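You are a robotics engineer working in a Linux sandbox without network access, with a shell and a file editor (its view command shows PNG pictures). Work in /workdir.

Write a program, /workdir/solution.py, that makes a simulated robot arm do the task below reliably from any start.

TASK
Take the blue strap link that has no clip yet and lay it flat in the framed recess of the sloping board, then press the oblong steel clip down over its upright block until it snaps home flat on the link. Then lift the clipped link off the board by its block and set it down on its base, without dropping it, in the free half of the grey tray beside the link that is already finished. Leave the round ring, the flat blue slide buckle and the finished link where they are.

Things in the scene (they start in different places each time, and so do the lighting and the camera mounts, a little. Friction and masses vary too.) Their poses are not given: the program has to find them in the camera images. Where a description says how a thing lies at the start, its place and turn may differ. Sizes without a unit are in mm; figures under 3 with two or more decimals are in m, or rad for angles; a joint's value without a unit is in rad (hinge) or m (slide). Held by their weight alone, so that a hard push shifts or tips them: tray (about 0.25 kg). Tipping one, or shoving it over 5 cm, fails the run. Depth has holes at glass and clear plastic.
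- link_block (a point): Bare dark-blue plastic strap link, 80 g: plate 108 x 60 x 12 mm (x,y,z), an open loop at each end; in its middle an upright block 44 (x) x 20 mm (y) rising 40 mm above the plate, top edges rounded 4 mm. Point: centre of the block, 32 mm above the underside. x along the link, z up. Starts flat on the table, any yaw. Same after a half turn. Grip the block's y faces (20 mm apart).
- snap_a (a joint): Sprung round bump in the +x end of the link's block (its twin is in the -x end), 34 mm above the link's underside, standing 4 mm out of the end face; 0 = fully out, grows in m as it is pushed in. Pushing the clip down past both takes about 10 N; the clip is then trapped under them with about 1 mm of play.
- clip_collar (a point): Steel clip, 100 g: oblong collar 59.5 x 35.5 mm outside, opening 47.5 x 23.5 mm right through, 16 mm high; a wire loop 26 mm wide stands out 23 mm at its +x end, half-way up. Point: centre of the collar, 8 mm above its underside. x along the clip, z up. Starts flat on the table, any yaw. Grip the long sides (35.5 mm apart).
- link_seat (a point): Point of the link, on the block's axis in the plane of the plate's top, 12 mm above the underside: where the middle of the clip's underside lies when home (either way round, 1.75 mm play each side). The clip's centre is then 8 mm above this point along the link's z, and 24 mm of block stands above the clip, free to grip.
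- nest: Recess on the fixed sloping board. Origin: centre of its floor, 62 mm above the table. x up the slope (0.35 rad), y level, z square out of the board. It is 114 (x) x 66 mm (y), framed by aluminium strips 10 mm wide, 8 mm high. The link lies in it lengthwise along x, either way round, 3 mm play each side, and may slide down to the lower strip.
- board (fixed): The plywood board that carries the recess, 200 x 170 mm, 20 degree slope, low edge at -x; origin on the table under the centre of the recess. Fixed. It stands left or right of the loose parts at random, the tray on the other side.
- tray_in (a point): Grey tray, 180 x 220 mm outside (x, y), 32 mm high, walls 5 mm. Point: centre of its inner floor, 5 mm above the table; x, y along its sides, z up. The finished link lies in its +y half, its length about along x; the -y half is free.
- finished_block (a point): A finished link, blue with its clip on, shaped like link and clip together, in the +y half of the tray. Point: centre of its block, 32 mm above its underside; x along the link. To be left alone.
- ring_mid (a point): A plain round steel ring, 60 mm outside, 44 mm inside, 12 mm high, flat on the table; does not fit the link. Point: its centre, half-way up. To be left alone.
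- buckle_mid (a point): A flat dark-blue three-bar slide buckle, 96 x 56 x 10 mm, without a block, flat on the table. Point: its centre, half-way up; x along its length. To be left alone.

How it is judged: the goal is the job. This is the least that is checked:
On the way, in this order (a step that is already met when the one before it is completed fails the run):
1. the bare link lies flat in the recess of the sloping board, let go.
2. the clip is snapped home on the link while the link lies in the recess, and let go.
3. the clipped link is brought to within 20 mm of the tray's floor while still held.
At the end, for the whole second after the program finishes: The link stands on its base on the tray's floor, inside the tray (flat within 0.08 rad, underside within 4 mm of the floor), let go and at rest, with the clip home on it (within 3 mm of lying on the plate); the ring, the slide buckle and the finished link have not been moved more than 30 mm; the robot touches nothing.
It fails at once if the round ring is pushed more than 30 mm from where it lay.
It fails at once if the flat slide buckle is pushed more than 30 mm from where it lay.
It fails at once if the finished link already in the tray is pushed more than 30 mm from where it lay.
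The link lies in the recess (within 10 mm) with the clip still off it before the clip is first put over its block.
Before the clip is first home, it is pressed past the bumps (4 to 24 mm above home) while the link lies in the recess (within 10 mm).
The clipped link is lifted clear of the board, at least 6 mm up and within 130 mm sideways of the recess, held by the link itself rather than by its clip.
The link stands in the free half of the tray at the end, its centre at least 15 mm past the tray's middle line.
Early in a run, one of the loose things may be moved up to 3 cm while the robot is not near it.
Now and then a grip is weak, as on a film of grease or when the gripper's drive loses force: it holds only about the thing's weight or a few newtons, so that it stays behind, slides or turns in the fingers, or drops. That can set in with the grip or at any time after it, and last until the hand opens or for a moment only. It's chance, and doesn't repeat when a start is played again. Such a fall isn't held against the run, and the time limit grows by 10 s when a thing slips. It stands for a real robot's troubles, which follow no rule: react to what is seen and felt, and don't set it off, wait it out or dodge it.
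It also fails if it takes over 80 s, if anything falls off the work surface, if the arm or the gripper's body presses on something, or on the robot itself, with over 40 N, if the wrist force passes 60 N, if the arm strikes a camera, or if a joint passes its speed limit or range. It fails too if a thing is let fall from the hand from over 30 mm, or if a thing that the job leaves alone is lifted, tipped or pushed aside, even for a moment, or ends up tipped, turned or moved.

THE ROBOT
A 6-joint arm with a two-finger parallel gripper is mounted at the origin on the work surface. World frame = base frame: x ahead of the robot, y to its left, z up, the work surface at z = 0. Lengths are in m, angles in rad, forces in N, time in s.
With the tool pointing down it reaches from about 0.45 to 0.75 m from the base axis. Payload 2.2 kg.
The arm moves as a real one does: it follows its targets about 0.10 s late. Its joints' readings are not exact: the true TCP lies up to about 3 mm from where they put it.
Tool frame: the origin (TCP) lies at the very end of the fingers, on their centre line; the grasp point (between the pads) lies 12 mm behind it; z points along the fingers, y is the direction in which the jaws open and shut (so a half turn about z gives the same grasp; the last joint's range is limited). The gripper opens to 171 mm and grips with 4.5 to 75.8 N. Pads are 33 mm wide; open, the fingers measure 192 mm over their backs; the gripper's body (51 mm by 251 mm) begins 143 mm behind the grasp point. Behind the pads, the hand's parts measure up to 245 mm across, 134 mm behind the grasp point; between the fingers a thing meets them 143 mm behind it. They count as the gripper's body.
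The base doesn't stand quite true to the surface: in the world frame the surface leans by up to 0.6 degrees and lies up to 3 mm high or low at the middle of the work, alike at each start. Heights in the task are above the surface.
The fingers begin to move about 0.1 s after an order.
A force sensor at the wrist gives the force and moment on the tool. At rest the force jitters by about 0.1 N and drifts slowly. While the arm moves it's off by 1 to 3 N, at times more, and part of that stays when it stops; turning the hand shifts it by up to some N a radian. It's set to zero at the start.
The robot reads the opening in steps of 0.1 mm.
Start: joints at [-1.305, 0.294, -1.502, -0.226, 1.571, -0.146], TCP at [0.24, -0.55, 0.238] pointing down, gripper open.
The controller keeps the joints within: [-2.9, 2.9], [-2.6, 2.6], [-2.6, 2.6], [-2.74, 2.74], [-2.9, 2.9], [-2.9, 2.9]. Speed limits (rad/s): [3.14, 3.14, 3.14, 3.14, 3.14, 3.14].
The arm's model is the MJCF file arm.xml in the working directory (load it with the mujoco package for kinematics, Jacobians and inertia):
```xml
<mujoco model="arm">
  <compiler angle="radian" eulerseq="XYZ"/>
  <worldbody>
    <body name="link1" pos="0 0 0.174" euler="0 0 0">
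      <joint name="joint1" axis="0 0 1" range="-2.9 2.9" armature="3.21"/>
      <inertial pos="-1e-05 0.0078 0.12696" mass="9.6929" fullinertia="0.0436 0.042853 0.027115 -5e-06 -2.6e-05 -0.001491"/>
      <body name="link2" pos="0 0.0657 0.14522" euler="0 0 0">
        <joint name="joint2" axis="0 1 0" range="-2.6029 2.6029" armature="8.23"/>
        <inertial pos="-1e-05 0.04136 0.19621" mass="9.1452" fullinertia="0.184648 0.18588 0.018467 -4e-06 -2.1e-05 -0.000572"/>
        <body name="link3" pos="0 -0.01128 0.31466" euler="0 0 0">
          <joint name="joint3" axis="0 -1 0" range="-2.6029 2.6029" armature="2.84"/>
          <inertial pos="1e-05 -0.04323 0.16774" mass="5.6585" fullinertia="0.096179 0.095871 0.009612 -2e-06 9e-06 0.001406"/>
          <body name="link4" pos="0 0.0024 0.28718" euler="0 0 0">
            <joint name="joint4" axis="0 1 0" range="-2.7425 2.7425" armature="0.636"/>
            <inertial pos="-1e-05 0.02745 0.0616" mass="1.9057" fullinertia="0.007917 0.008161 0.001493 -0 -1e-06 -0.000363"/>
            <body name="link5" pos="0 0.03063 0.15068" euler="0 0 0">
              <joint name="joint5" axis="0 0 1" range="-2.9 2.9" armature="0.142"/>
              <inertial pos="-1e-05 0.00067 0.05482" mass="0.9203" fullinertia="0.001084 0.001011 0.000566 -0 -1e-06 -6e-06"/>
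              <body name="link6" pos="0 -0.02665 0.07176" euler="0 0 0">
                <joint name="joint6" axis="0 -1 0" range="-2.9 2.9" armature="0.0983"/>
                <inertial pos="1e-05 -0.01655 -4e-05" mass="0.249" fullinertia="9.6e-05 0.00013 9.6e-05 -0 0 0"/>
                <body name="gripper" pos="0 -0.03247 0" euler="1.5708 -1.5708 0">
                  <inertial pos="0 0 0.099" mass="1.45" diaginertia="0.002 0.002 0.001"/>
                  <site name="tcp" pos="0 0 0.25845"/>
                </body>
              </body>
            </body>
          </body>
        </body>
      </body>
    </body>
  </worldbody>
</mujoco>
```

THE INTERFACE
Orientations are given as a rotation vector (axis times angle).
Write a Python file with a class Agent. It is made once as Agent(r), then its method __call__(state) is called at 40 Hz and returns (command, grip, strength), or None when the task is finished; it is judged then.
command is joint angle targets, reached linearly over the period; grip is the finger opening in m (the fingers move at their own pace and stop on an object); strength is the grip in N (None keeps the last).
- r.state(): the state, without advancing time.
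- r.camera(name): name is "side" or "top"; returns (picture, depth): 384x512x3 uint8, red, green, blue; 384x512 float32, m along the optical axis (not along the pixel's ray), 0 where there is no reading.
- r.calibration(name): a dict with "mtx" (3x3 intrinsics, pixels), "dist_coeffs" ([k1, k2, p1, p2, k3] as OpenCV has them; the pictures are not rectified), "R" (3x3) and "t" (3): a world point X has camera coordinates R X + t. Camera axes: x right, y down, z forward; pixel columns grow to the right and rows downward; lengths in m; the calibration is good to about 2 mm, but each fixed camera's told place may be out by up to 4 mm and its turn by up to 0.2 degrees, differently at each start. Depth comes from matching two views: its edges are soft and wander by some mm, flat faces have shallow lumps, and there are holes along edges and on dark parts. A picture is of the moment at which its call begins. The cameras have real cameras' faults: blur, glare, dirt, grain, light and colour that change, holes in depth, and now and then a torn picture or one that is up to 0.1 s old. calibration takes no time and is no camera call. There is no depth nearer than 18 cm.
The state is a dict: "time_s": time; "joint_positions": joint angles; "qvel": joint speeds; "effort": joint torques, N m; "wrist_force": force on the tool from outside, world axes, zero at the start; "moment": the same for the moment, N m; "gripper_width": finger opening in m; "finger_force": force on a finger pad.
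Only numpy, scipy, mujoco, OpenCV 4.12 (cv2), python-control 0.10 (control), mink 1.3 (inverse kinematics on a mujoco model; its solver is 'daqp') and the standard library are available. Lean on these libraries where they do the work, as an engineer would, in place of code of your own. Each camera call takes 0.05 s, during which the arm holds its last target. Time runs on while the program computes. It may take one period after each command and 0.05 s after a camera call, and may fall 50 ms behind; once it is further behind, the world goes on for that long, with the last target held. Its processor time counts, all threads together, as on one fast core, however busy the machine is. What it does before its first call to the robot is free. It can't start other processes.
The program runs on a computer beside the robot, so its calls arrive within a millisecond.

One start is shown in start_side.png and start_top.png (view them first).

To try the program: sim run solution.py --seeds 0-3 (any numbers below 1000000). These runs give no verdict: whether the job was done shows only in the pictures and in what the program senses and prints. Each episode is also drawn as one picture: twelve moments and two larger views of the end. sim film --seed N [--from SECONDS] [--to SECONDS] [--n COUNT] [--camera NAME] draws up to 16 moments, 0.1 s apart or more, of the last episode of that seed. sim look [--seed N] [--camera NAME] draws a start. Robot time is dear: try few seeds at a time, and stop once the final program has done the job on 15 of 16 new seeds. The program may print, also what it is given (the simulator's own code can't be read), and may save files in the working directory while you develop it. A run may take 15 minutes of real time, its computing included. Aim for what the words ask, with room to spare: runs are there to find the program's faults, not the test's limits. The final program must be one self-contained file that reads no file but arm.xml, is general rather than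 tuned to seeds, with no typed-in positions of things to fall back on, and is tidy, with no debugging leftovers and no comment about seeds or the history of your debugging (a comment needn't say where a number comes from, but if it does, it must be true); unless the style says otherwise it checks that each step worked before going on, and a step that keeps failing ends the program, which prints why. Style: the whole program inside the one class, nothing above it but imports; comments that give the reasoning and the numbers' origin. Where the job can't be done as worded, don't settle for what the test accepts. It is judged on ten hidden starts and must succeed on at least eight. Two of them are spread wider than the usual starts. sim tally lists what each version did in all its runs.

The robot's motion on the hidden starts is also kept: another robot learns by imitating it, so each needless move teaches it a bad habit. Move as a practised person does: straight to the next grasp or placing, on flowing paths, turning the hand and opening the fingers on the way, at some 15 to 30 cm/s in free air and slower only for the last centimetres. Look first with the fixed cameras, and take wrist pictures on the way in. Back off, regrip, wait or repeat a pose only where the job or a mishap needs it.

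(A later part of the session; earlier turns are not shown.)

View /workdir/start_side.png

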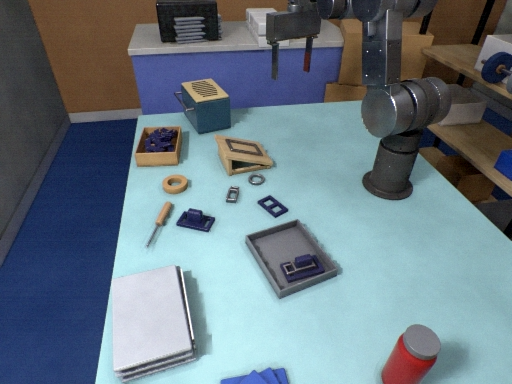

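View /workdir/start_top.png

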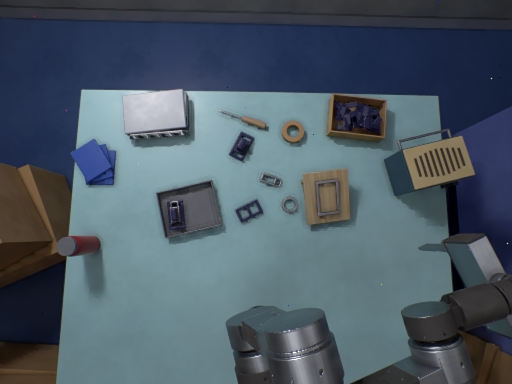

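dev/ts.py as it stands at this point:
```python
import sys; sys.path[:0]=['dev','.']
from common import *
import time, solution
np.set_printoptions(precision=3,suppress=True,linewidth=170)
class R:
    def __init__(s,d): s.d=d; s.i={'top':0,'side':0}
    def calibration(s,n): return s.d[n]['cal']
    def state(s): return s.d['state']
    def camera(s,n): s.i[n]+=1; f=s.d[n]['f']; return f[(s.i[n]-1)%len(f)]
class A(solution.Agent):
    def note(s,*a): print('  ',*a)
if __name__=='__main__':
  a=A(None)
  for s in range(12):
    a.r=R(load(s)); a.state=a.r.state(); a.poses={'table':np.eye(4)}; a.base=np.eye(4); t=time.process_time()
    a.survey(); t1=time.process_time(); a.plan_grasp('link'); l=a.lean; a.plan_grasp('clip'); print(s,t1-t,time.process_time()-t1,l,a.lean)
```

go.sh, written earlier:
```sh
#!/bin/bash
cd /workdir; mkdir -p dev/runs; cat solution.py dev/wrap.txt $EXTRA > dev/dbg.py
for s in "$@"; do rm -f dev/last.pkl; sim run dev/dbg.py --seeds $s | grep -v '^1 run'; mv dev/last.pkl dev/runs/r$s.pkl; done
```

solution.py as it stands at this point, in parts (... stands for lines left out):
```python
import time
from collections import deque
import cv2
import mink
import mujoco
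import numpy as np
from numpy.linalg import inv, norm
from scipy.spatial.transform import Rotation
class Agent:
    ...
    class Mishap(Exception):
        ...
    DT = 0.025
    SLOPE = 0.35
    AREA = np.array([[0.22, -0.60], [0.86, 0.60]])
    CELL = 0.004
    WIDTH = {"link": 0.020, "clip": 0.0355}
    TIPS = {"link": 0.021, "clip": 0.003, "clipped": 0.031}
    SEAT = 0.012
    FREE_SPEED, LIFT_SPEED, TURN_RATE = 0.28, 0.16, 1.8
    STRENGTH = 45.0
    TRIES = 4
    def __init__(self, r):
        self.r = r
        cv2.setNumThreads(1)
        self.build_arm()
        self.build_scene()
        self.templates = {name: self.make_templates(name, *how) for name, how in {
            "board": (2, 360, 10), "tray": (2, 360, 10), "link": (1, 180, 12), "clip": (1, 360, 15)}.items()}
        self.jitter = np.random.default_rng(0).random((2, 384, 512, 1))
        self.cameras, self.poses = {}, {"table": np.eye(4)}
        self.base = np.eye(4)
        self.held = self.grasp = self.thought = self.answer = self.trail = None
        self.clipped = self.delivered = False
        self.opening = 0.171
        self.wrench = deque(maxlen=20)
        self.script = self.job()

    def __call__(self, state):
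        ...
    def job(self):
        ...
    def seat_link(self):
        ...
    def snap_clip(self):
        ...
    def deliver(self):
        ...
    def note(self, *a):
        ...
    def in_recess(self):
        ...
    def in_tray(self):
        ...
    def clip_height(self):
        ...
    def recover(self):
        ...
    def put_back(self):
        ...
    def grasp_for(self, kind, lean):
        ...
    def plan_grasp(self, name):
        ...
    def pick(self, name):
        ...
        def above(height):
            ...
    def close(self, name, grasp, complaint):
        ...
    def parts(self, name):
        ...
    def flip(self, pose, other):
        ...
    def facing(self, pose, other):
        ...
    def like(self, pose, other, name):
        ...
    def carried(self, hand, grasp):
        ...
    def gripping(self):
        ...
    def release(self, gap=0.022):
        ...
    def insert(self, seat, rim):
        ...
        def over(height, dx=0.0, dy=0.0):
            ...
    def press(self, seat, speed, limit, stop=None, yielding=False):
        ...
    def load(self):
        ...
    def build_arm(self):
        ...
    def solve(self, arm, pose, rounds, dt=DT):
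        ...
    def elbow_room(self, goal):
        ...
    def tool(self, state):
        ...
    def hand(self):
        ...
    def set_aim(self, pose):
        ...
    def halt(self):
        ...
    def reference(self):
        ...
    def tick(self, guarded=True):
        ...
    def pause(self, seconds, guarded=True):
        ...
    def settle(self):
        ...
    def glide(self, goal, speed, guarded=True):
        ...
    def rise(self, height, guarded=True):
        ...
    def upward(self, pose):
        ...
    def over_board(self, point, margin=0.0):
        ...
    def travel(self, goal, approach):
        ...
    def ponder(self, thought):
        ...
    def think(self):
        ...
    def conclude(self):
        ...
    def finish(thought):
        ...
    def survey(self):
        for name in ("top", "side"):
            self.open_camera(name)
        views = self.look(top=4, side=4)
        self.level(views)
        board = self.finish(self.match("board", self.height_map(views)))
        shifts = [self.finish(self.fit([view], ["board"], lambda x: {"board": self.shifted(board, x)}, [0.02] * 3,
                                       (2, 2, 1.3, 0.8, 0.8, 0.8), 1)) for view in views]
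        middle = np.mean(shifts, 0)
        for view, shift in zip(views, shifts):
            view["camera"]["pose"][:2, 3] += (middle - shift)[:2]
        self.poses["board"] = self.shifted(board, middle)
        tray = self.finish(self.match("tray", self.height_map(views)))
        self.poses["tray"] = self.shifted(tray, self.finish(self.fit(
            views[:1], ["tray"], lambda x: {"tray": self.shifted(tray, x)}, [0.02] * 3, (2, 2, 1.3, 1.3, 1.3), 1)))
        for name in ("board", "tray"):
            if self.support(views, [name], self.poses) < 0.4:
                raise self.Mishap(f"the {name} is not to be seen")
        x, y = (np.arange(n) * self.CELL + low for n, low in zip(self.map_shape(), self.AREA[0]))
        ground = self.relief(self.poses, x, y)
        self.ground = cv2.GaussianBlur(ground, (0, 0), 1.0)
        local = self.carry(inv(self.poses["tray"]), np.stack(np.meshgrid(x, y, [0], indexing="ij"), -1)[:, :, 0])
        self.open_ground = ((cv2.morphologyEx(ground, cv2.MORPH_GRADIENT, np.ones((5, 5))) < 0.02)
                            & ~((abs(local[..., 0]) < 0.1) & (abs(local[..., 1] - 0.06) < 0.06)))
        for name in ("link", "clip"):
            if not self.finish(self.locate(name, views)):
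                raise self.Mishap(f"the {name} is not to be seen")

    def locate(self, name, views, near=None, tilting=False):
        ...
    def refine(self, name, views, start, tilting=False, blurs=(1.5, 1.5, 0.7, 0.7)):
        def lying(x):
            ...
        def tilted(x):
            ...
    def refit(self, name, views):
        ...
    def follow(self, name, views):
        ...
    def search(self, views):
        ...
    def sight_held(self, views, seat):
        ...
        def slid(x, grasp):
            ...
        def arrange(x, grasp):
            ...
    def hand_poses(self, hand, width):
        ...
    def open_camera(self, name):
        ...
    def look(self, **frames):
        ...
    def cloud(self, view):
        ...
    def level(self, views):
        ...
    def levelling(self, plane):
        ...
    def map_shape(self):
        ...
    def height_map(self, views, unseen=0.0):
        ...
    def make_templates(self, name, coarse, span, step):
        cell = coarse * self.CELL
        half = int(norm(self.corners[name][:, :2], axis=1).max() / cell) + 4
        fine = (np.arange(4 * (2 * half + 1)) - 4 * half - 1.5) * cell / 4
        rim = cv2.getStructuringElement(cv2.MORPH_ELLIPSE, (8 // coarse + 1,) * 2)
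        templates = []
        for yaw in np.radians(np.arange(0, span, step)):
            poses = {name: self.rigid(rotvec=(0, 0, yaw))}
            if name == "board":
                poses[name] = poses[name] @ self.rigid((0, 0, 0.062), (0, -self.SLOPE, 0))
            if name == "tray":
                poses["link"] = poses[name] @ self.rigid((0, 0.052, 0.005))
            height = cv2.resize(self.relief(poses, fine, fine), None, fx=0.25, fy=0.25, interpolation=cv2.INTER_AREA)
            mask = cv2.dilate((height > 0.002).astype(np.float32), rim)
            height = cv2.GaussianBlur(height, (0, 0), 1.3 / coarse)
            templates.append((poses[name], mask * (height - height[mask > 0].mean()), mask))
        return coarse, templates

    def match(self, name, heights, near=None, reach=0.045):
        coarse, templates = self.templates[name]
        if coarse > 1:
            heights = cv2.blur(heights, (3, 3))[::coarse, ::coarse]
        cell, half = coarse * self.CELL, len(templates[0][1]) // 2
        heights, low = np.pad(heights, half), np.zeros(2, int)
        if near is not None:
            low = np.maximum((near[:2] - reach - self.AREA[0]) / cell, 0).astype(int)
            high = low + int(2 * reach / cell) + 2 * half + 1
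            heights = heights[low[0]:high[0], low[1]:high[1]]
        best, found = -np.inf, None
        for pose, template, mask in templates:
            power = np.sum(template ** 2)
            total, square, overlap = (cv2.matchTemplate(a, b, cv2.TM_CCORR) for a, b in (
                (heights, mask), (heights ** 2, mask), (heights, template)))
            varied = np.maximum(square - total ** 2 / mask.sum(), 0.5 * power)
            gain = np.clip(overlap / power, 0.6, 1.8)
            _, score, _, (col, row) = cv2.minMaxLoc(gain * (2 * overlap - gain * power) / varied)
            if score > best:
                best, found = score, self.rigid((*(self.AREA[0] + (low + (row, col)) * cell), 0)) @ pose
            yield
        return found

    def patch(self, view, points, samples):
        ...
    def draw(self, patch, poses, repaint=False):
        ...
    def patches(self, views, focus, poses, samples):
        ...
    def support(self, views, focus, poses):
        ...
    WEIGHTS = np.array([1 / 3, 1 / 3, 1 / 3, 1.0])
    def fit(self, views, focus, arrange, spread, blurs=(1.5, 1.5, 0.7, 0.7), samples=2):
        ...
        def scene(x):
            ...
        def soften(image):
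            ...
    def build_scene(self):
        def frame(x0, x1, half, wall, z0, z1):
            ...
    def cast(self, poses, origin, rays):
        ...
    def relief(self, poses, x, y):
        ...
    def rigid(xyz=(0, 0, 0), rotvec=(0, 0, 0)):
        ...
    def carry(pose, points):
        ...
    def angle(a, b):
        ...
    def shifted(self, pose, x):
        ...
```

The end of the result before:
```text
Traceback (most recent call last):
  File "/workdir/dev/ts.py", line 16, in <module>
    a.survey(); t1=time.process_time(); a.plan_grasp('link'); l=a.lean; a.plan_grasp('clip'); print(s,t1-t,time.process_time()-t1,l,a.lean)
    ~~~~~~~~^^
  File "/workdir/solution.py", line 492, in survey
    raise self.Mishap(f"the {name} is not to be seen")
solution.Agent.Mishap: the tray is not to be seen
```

```bash
cd /workdir; sed -i 's/if self.support(views, \[name\], self.poses) < 0.4:/if self.note(name,self.support(views, [name], self.poses)):/' solution.py; export OMP_NUM_THREADS=1 OPENBLAS_NUM_THREADS=1; python dev/ts.py
```

```text
   board 0.9917765090311804
   tray -0.19796727422039168
   refine link 1.5693375002376988 [ 0.468 -0.163  0.   ] [ 0.468 -0.164  0.   ]
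   refine clip 1.0474938829630414 [0.602 0.209 0.   ] [0.604 0.208 0.   ]
0 0.7729481270000003 0.008836649999999668 0 0
   board 0.9948542205224684
   tray 1.03580688976413
   refine link 1.0759880119534124 [0.389 0.162 0.   ] [0.388 0.16  0.   ]
   refine clip 1.008868483226557 [0.69  0.011 0.   ] [0.692 0.012 0.   ]
1 0.6674021909999999 0.010654670000000088 0 0
   board 0.9974574539066099
   tray 1.0130487923931126
   refine link 0.9303818612390199 [ 0.533 -0.181  0.   ] [ 0.536 -0.184  0.   ]
   refine clip 1.0739891654100577 [ 0.567 -0.022  0.   ] [ 0.568 -0.024  0.   ]
2 0.9050722699999998 0.011075220000000385 0 0
   board 0.9952485663847236
   tray 1.0549354983267694
   refine link 1.0563200005319973 [ 0.62  -0.092  0.   ] [ 0.62  -0.096  0.   ]
   refine clip 0.9085927600191677 [0.678 0.041 0.   ] [0.68 0.04 0.  ]
3 0.7150190300000006 0.011467719999999737 0 0
   board 0.9866761246394865
   tray 1.0180658021013873
   refine link 1.0562141956937336 [ 0.704 -0.016  0.   ] [ 0.704 -0.02   0.   ]
   refine clip 0.989268636596613 [ 0.57 -0.12  0.  ] [ 0.568 -0.12   0.   ]
4 0.7857208309999999 0.011381479999999833 0 0
   board 0.9935726723677254
   tray 1.0239327233301536
   refine link 1.017278930338214 [ 0.639 -0.138  0.   ] [ 0.64 -0.14  0.  ]
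   refine clip 0.9904223109848408 [0.601 0.191 0.   ] [0.6   0.188 0.   ]
5 0.6976935490000002 0.03962076899999989 0.15 0.15
   board 1.0140057424089028
   tray -0.193194777673297
   refine link 1.396404465295834 [ 0.532 -0.31   0.   ] [ 0.532 -0.312  0.   ]
   refine clip 1.1101786202265786 [ 0.537 -0.039  0.   ] [ 0.54 -0.04  0.  ]
6 0.7158136610000003 0.009117659999999361 0 0
   board 0.9835384277171897
   tray 1.0236280017344248
   refine link 0.9463537473437825 [0.627 0.095 0.   ] [0.628 0.092 0.   ]
   refine clip 0.983827426995803 [0.472 0.112 0.   ] [0.472 0.108 0.   ]
7 0.7594825900000002 0.011540420999999412 0 0
   board 0.9995940967469102
   tray 1.0744016705401513
   refine link 1.0673563586434827 [ 0.412 -0.099  0.   ] [ 0.412 -0.1    0.   ]
   refine clip 1.084584149962437 [0.482 0.007 0.   ] [0.484 0.008 0.   ]
8 0.7262546700000012 0.008596799999999405 0 0
   board 0.9863589133356154
   tray 0.8804186716818858
   refine link 1.040836846140908 [ 0.499 -0.151  0.   ] [ 0.5   -0.152  0.   ]
   refine clip 1.1096159339185605 [ 0.589 -0.037  0.   ] [ 0.592 -0.04   0.   ]
9 0.6812894810000003 0.011134069999998886 0 0
   board 1.0046034330347786
   tray 1.020641428969206
   refine link 1.0242621437959722 [ 0.443 -0.071  0.   ] [ 0.444 -0.072  0.   ]
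   refine clip 1.1009292048970294 [ 0.695 -0.028  0.   ] [ 0.696 -0.028  0.   ]
10 0.7344272019999991 0.008733790000000852 0 0
   board 0.9924813338034713
   tray 1.0285697713056432
   refine link 1.038283356667557 [0.501 0.009 0.   ] [0.5   0.008 0.   ]
   refine clip 1.0706276394840537 [ 0.545 -0.178  0.   ] [ 0.548 -0.18   0.   ]
11 0.8077019800000009 0.01073483999999958 0 0
```

```bash
cd /workdir; python - <<'E'
s=open('solution.py').read()
s=s.replace('if self.note(name,self.support(views, [name], self.poses)):','if self.note(name,self.support(views, [name], self.poses)) or self.support(views, [name], self.poses) < 0.5:')
s=s.replace('"tray": (2, 360, 10)','"tray": (2, 180, 6)')
s=s.replace('''            if name == "tray":
                poses["link"] = poses[name] @ self.rigid((0, 0.052, 0.005))
''','').replace("(height > 0.002).astype","(height > 0.006).astype")
s=s.replace('''        tray = self.finish(self.match("tray", self.height_map(views)))
''','''        heights = self.height_map(views)
        x, y = (np.arange(n) * self.CELL + low for n, low in zip(heights.shape, self.AREA[0]))
        grid = np.stack(np.meshgrid(x, y, [0], indexing="ij"), -1)[:, :, 0]
        tray = self.finish(self.match("tray", np.minimum(heights, 0.022)))
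        along, across, _ = np.moveaxis(self.carry(inv(tray), grid), 2, 0)
        if np.sum(heights * across * (abs(along) < 0.07) * (abs(across) < 0.09)) < 0:
            tray, across = tray @ self.rigid(rotvec=(0, 0, np.pi)), -across
''')
s=s.replace('''        x, y = (np.arange(n) * self.CELL + low for n, low in zip(self.map_shape(), self.AREA[0]))
''','').replace('''        local = self.carry(inv(self.poses["tray"]), np.stack(np.meshgrid(x, y, [0], indexing="ij"), -1)[:, :, 0])
''','').replace('(abs(local[..., 0]) < 0.1) & (abs(local[..., 1] - 0.06) < 0.06)','(abs(along) < 0.1) & (abs(across - 0.06) < 0.06)')
s=s.replace('''            yield
        return found
''','''            yield
        self.note("match", name, best)
        return found
''')
open('solution.py','w').write(s)
E
export OMP_NUM_THREADS=1 OPENBLAS_NUM_THREADS=1; python dev/ts.py | grep -v board | paste - - - - - - - | tr -s ' ' | sed -E 's/([0-9]\.[0-9]{3})[0-9]+/\1/g'
```

```text
 match tray 0.551	 tray 1.021	 match link 0.918	 refine link 1.053 [0.514 0.035 0. ] [0.516 0.036 0. ]	 match clip 0.866	 refine clip 1.047 [0.602 0.209 0. ] [0.604 0.208 0. ]	0 0.867 0.013 0 0
 match tray 0.663	 tray 1.031	 match link 0.955	 refine link 1.075 [0.389 0.162 0. ] [0.388 0.16 0. ]	 match clip 0.770	 refine clip 1.008 [0.69 0.011 0. ] [0.692 0.012 0. ]	1 0.843 0.009 0 0
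 match tray 0.551	 tray 1.011	 match link 0.935	 refine link 0.929 [ 0.533 -0.181 0. ] [ 0.536 -0.184 0. ]	 match clip 0.872	 refine clip 1.073 [ 0.567 -0.022 0. ] [ 0.568 -0.024 0. ]	2 0.820 0.011 0 0
 match tray 0.654	 tray 1.044	 match link 0.935	 refine link 1.056 [ 0.62 -0.092 0. ] [ 0.62 -0.096 0. ]	 match clip 0.793	 refine clip 0.908 [0.678 0.041 0. ] [0.68 0.04 0. ]	3 0.728 0.011 0 0
 match tray 0.614	 tray 1.012	 match link 0.913	 refine link 1.056 [ 0.704 -0.016 0. ] [ 0.704 -0.02 0. ]	 match clip 0.796	 refine clip 0.989 [ 0.57 -0.12 0. ] [ 0.568 -0.12 0. ]	4 0.880 0.011 0 0
 match tray 0.773	 tray 1.043	 match link 0.945	 refine link 1.017 [ 0.639 -0.138 0. ] [ 0.64 -0.14 0. ]	 match clip 0.748	 refine clip 0.990 [0.601 0.191 0. ] [0.6 0.188 0. ]	5 0.777 0.045 0.15 0.15
 match tray 0.689	 tray 1.029	 match link 0.955	 refine link 1.076 [0.42 0.169 0. ] [0.42 0.168 0. ]	 match clip 0.796	 refine clip 1.110 [ 0.537 -0.039 0. ] [ 0.54 -0.04 0. ]	6 0.839 0.011 0 0
 match tray 0.739	 tray 1.021	 match link 0.954	 refine link 0.946 [0.627 0.095 0. ] [0.628 0.092 0. ]	 match clip 0.798	 refine clip 0.983 [0.472 0.112 0. ] [0.472 0.108 0. ]	7 0.753 0.010 0 0
 match tray 0.663	 tray 1.069	 match link 0.934	 refine link 1.067 [ 0.412 -0.099 0. ] [ 0.412 -0.1 0. ]	 match clip 0.825	 refine clip 1.084 [0.482 0.007 0. ] [0.484 0.008 0. ]	8 0.723 0.008 0 0
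 match tray 0.782	 tray 0.884	 match link 0.944	 refine link 1.040 [ 0.499 -0.151 0. ] [ 0.5 -0.152 0. ]	 match clip 0.800	 refine clip 1.109 [ 0.589 -0.037 0. ] [ 0.592 -0.04 0. ]	9 0.681 0.011 0 0
 match tray 0.544	 tray 1.015	 match link 0.946	 refine link 1.020 [ 0.443 -0.071 0. ] [ 0.444 -0.072 0. ]	 match clip 0.785	 refine clip 1.100 [ 0.695 -0.028 0. ] [ 0.696 -0.028 0. ]	10 0.761 0.008 0 0
 match tray 0.629	 tray 1.033	 match link 0.952	 refine link 1.033 [0.501 0.009 0. ] [0.5 0.008 0. ]	 match clip 0.706	 refine clip 1.053 [ 0.545 -0.179 0. ] [ 0.548 -0.18 0. ]	11 0.790 0.014 0 0
```

```bash
cd /workdir; cat > dev/pl.py <<'E'
import pickle,sys,numpy as np,mujoco,matplotlib; matplotlib.use('Agg'); import matplotlib.pyplot as plt
log=pickle.load(open(f'dev/runs/r{sys.argv[1]}.pkl','rb'))['log'][:-1]
if len(sys.argv)>2: log=[l for l in log if float(sys.argv[2])<l[0]['time_s']<float(sys.argv[3])]
m=mujoco.MjModel.from_xml_path('arm.xml'); d=mujoco.MjData(m)
def fk(q): d.qpos[:]=q; mujoco.mj_kinematics(m,d); return np.r_[d.site_xpos[0],d.site_xmat[0]]
g=lambda k:np.array([l[0][k] for l in log]); t=g('time_s'); F=np.array([fk(x) for x in g('joint_positions')]); P=F[:,:3]; Rm=F[:,3:].reshape(-1,3,3)
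f,a=plt.subplots(6,1,figsize=(18,15),sharex=True)
a[0].plot(t,P-P.mean(0)*[1,1,0]); a[1].plot(t[1:],np.linalg.norm(np.diff(P,axis=0),axis=1)/np.diff(t),'.-',ms=3); a[1].plot(t,abs(g('qvel')).max(1)/10)
a[2].plot(t,np.einsum('nij,ni->nj',Rm,g('wrist_force'))); a[3].plot(t,np.einsum('nij,ni->nj',Rm,g('moment'))); a[4].plot(t,g('gripper_width')*1e3); a[4].plot(t,g('finger_force')); a[4].set_ylim(0,70)
a[5].plot(t,[l[3] for l in log]); a[5].plot(t[1:],np.diff(t)); a[5].set_ylim(0,.25)
for x in a:x.grid()
plt.tight_layout(); plt.savefig('dev/p.png',dpi=90)
E
dev/go.sh 3; python dev/pl.py 3
```

View /workdir/dev/p.png

```text
seed 3: ran (24.45 s, 0.28 s of it while the program computed)
  peaks (forces smoothed over 0.04 s; joint_speed as a share of its limit): {'wrist_N': 21.44, 'joint_speed': 0.41}
  printed:
      0.00 match board 0.8892
      0.00 match tray 0.6699
      0.00 board 0.9914
      0.00 tray 1.0676
      0.00 match link 0.9319
      0.00 refine link 1.0536 [ 0.62  -0.092  0.   ] [ 0.62  -0.096  0.   ]
      0.00 match clip 0.7764
      0.00 refine clip 0.9282 [0.678 0.04  0.   ] [0.68 0.04 0.  ]
      2.98 refine link 1.0557 [ 0.62  -0.093  0.   ] [ 0.62  -0.092  0.   ]
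      7.15 held link 0.9332 [1.596 0.957 3.998 0.707 2.131 0.478]
      8.10 insert 0.0032
      8.35 refine link 1.0342 [ 0.422 -0.33   0.065] [ 0.424 -0.329  0.065]
      10.32 refine clip 1.0263 [0.677 0.04  0.   ] [0.678 0.04  0.   ]
      14.95 held clip 0.9269 [ 0.23  -0.078  0.412 -1.308 -1.873  0.623 -0.953]
      16.05 insert 0.0318
      17.40 pressed -0.0004
      21.95 tray 0.0038
      23.12 refine link 0.9571 [0.494 0.206 0.009] [0.496 0.204 0.009]
    Done: the clipped link stands in the tray.
    board [ 0.424 -0.328  0.062] lean 0
seed 3 drawn, picture: /workdir/pics/film_14_3.png
```

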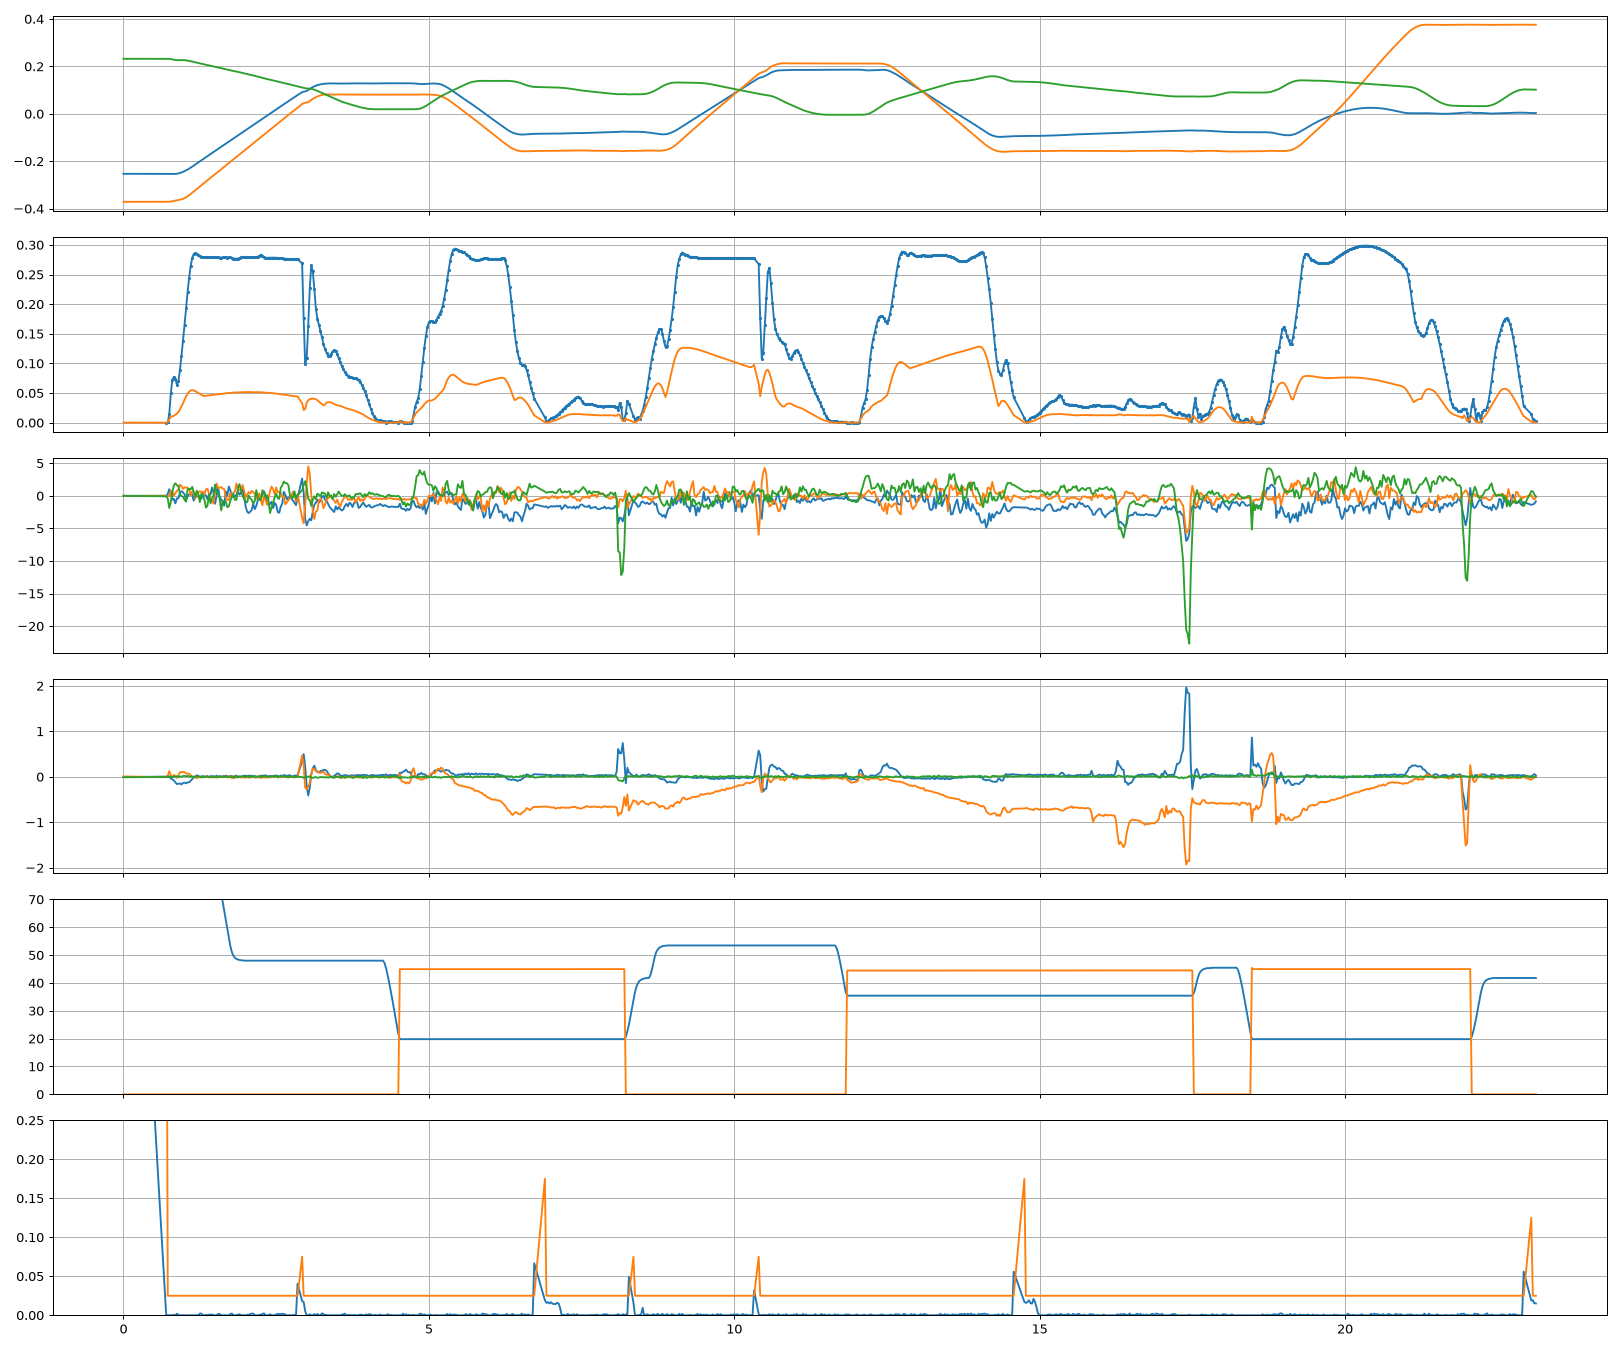

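View /workdir/pics/film_14_3.png

```bash
cd /workdir; dev/go.sh 0 1 4 5 9 11 | grep -v ' 0.00 '
```

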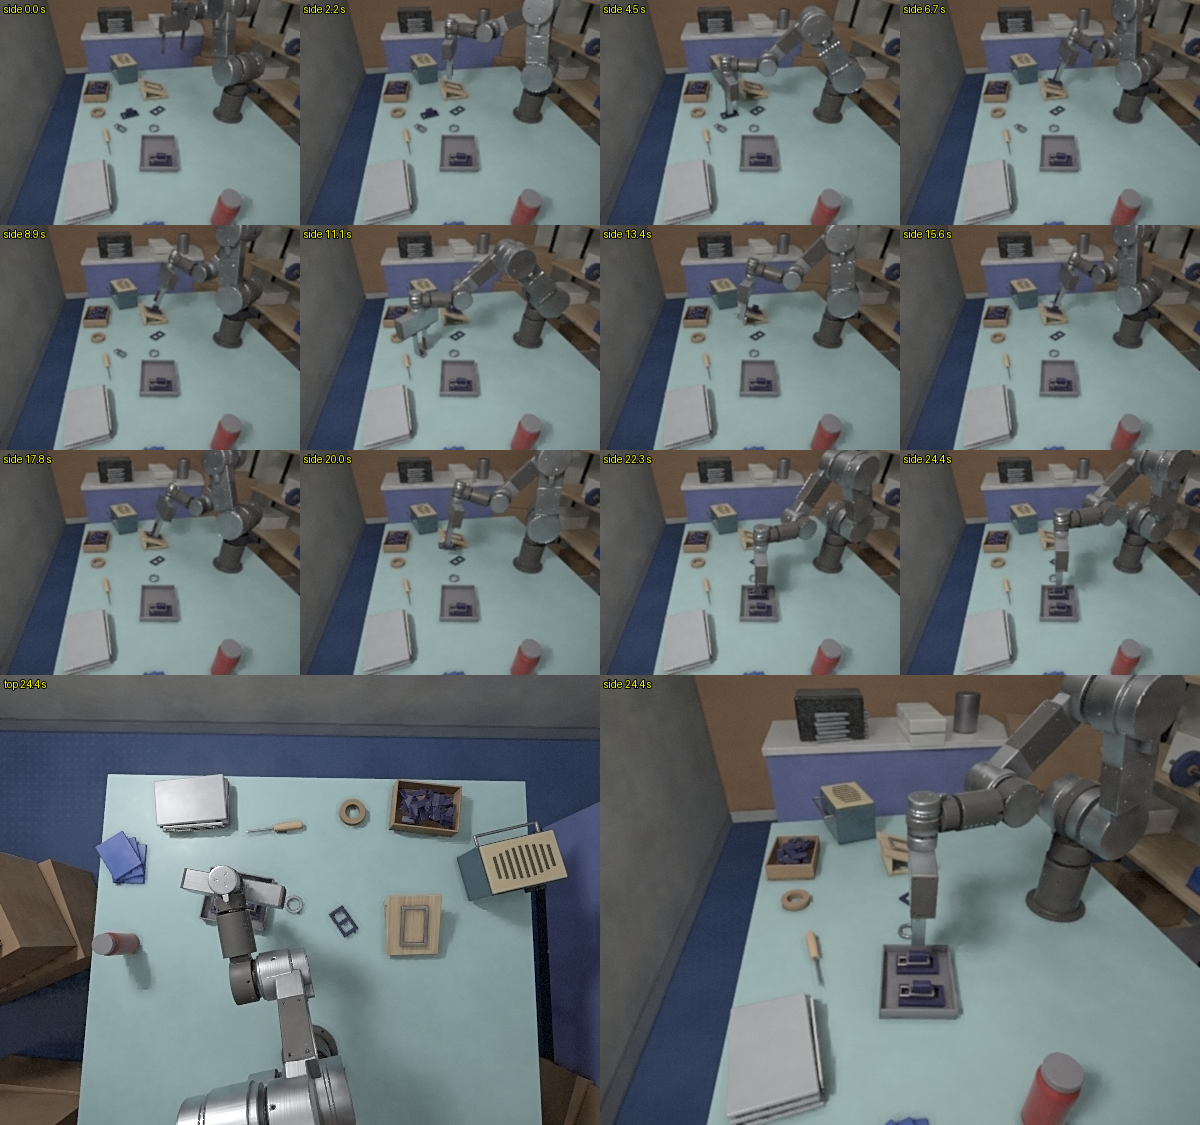

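```text
seed 0: ran (32.98 s, 0.56 s of it while the program computed)
  peaks (forces smoothed over 0.04 s; joint_speed as a share of its limit): {'wrist_N': 20.6, 'joint_speed': 0.43}
  printed:
      3.09 refine link 0.9738 [0.514 0.036 0.   ] [0.514 0.035 0.   ]
      7.72 held link 0.9796 [ 0.75   2.636  2.947  2.027  1.385 -0.149]
      8.72 insert 0.0019
      9.02 refine link 0.9454 [0.427 0.364 0.063] [0.428 0.363 0.064]
      10.39 refine clip 0.9187 [0.602 0.21  0.   ] [0.602 0.209 0.   ]
    11.5 s, snap_clip: the hand ran into something
      12.37 refine link 1.0213 [0.426 0.365 0.061] [0.429 0.363 0.062]
      12.37 threaded 0.1905 [-0.     0.001  0.002]
      12.37 match clip 0.5155
      12.37 refine clip 1.0099 [0.602 0.209 0.   ] [0.604 0.208 0.   ]
      12.95 refine clip 0.9445 [0.602 0.209 0.   ] [0.602 0.209 0.   ]
      17.45 held clip 0.984 [-0.025  0.044 -0.495 -0.613 -1.818  0.276  0.357]
      18.48 insert 0.0314
      19.60 pressed 0.0023
      24.45 tray 0.0056
      25.62 refine link 0.6609 [ 0.472 -0.27   0.011] [ 0.471 -0.273  0.011]
    25.6 s, deliver: the link does not stand in the free half of the tray
      26.32 refine link -0.5625 [0.429 0.362 0.062] [0.429 0.363 0.062]
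      26.32 match link 0.6415
      26.32 refine link 1.1926 [ 0.47  -0.273  0.005] [ 0.468 -0.276  0.005]
      26.32 threaded 1.1752 [-0.     0.     0.011]
      27.11 refine link 1.2037 [ 0.471 -0.275  0.005] [ 0.47  -0.273  0.005]
      30.43 tray 0.0007
      31.66 refine link 0.9995 [ 0.469 -0.266  0.006] [ 0.471 -0.273  0.006]
    Done: the clipped link stands in the tray.
    board [0.429 0.363 0.062] lean 0
seed 0 drawn, picture: /workdir/pics/film_15_0.png
seed 1: ran (24.09 s, 0.27 s of it while the program computed)
  peaks (forces smoothed over 0.04 s; joint_speed as a share of its limit): {'wrist_N': 18.84, 'joint_speed': 0.28}
  printed:
      3.37 refine link 1.0639 [0.388 0.161 0.   ] [0.389 0.161 0.   ]
      8.04 held link 0.9554 [ 0.739  2.881 -0.374  0.434 -0.191 -0.231]
      9.04 insert 0.0009
      9.34 refine link 1.1152 [ 0.58  -0.252  0.062] [ 0.581 -0.25   0.063]
      10.87 refine clip 0.8966 [0.691 0.012 0.   ] [0.69  0.011 0.   ]
      14.92 held clip 0.8342 [-0.568 -0.181 -0.432 -0.71  -1.165  0.558 -1.666]
      15.92 insert 0.0319
      17.22 pressed 0.0011
      21.62 tray 0.0011
      22.77 refine link 0.8877 [0.573 0.233 0.006] [0.577 0.231 0.006]
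    Done: the clipped link stands in the tray.
    board [ 0.581 -0.25   0.062] lean 0
seed 1 drawn, picture: /workdir/pics/film_16_1.png
seed 4: ran (22.91 s, 0.86 s of it while the program computed)
  peaks (forces smoothed over 0.04 s; joint_speed as a share of its limit): {'wrist_N': 44.15, 'joint_speed': 0.68}
  printed:
      3.43 refine link 1.0106 [ 0.705 -0.016  0.   ] [ 0.705 -0.015  0.   ]
      8.48 held link 1.0059 [-1.629 -0.161  3.277  1.084  1.032 -0.088]
      9.43 insert 0.0023
      9.73 refine link 0.9145 [0.553 0.416 0.064] [0.553 0.416 0.064]
      12.08 refine clip 0.9581 [ 0.572 -0.12   0.   ] [ 0.57 -0.12  0.  ]
    13.1 s, snap_clip: the hand ran into something
      14.01 refine link 1.0245 [0.551 0.416 0.061] [0.554 0.415 0.062]
      14.01 threaded -0.4697 [-0.001 -0.002  0.017]
      14.01 match clip 0.3358
      14.01 refine clip 0.9068 [ 0.482 -0.153 -0.004] [ 0.48  -0.152  0.   ]
      15.03 refine clip 0.8195 [ 0.483 -0.154 -0.004] [ 0.482 -0.153 -0.004]
    15.8 s, snap_clip: the hand ran into something
      16.68 refine link 1.0118 [0.551 0.416 0.061] [0.554 0.415 0.062]
      16.68 threaded -0.491 [-0.    -0.002  0.022]
      16.68 match clip 0.6914
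      16.68 refine clip 1.003 [ 0.57  -0.119  0.   ] [ 0.568 -0.12   0.   ]
      17.69 refine clip 1.01 [ 0.57 -0.12  0.  ] [ 0.57  -0.119  0.   ]
    18.7 s, snap_clip: the hand ran into something
      19.62 refine link 1.0415 [0.551 0.416 0.061] [0.554 0.415 0.062]
      19.62 threaded -0.4497 [-0.001 -0.002  0.017]
      19.62 match clip 0.3409
      19.62 refine clip 0.7791 [ 0.495  0.057 -0.003] [0.492 0.052 0.   ]
      20.81 refine clip 0.7006 [ 0.496  0.058 -0.003] [ 0.495  0.057 -0.003]
    21.6 s, snap_clip: the hand ran into something
    Giving up: snap_clip failed 4 times
    board [0.554 0.416 0.062] lean 0
seed 4 drawn, picture: /workdir/pics/film_17_4.png
seed 5: ran (29.66 s, 0.38 s of it while the program computed)
  peaks (forces smoothed over 0.04 s; joint_speed as a share of its limit): {'wrist_N': 22.24, 'joint_speed': 0.42}
  printed:
      2.88 refine link 0.6603 [ 0.647 -0.145  0.   ] [ 0.639 -0.138  0.   ]
      2.92 match link 0.4523
      3.02 refine link 1.0879 [ 0.657 -0.151  0.   ] [ 0.656 -0.148  0.   ]
    5.2 s, seat_link: the link slipped out of the fingers
      6.12 refine link -0.5036 [ 0.383 -0.298  0.063] [ 0.38  -0.297  0.062]
      6.12 match link 0.7273
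      6.12 refine link 1.023 [ 0.656 -0.149  0.   ] [ 0.656 -0.152  0.   ]
      6.12 threaded -0.2238 [0.    0.001 0.007]
      6.12 match clip 0.7547
      6.12 refine clip 1.037 [0.601 0.19  0.   ] [0.604 0.188 0.   ]
      6.83 refine link 1.0666 [ 0.657 -0.149  0.   ] [ 0.656 -0.149  0.   ]
      11.13 held link 0.953 [0.406 1.449 1.766 0.548 1.234 0.242]
      12.06 insert 0.0024
      12.38 refine link 0.9317 [ 0.38  -0.298  0.065] [ 0.38  -0.298  0.064]
      14.71 refine clip 1.0521 [0.601 0.192 0.   ] [0.601 0.19  0.   ]
      19.68 held clip 0.7791 [ 0.075  0.041  0.323 -0.087  0.292  0.634  0.906]
      20.66 insert 0.0319
      21.93 pressed -0.0001
      27.13 tray 0.0003
      28.33 refine link 1.0499 [0.579 0.34  0.005] [0.583 0.34  0.005]
    Done: the clipped link stands in the tray.
    board [ 0.38  -0.297  0.062] lean 0.15
seed 5 drawn, picture: /workdir/pics/film_18_5.png
seed 9: ran (25.17 s, 0.14 s of it while the program computed)
  peaks (forces smoothed over 0.04 s; joint_speed as a share of its limit): {'wrist_N': 20.1, 'joint_speed': 0.43}
  printed:
      2.44 refine link 0.7619 [ 0.489 -0.144  0.   ] [ 0.499 -0.151  0.   ]
      2.52 match link 0.6812
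      2.67 refine link 1.0523 [ 0.483 -0.131  0.   ] [ 0.48 -0.14  0.  ]
      7.09 held link 0.9818 [ 4.703  2.059 -0.597 -3.195  0.913 -0.138]
      8.04 insert 0.0016
      8.32 refine link 0.9738 [ 0.413 -0.398  0.063] [ 0.414 -0.398  0.064]
      10.19 refine clip 1.0757 [ 0.588 -0.036  0.   ] [ 0.589 -0.036  0.   ]
      14.94 held clip 0.8702 [ 0.467 -0.1   -0.182  1.903  0.788  0.243 -1.906]
      15.94 insert 0.0319
      17.32 pressed -0.0004
      22.57 tray 0.0034
      23.84 refine link 0.9069 [0.614 0.32  0.008] [0.622 0.318 0.008]
    Done: the clipped link stands in the tray.
    board [ 0.415 -0.397  0.062] lean 0
seed 9 drawn, picture: /workdir/pics/film_19_9.png
seed 11: ran (30.97 s, 0.35 s of it while the program computed)
  peaks (forces smoothed over 0.04 s; joint_speed as a share of its limit): {'wrist_N': 19.06, 'joint_speed': 0.5}
  printed:
      3.02 refine link 0.8125 [ 0.505 -0.005  0.   ] [0.501 0.009 0.   ]
      3.08 match link 0.6094
      3.20 refine link 0.8137 [ 0.507 -0.013  0.   ] [ 0.508 -0.016  0.   ]
    5.2 s, seat_link: the fingers missed the link (fingers 39.2 mm apart)
      6.08 refine link -0.5432 [0.468 0.383 0.062] [0.47  0.384 0.062]
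      6.08 match link 0.6596
      6.08 refine link 0.9244 [ 0.505 -0.015  0.   ] [ 0.504 -0.02   0.   ]
      6.08 threaded -0.558 [-0.001 -0.     0.02 ]
      6.08 match clip 0.603
      6.08 refine clip 0.9657 [ 0.545 -0.182  0.   ] [ 0.544 -0.184  0.   ]
      6.90 refine link 0.9373 [ 0.506 -0.015  0.   ] [ 0.505 -0.015  0.   ]
      12.07 held link 1.0054 [ 0.214 -1.094  7.253  2.417  4.705 -0.808]
      13.03 insert 0.0033
      13.32 refine link 0.8477 [0.468 0.385 0.065] [0.469 0.385 0.065]
      15.75 refine clip 0.7223 [ 0.547 -0.18   0.   ] [ 0.545 -0.182  0.   ]
      20.95 held clip 0.9099 [ 0.211 -0.151  0.815 -1.144 -1.339  0.53  -1.093]
      21.98 insert 0.0318
      23.45 pressed -0.0004
      28.50 tray 0.0028
      29.65 refine link 0.8216 [ 0.361 -0.292  0.008] [ 0.361 -0.293  0.008]
    Done: the clipped link stands in the tray.
    board [0.47  0.384 0.062] lean 0
seed 11 drawn, picture: /workdir/pics/film_20_11.png
```

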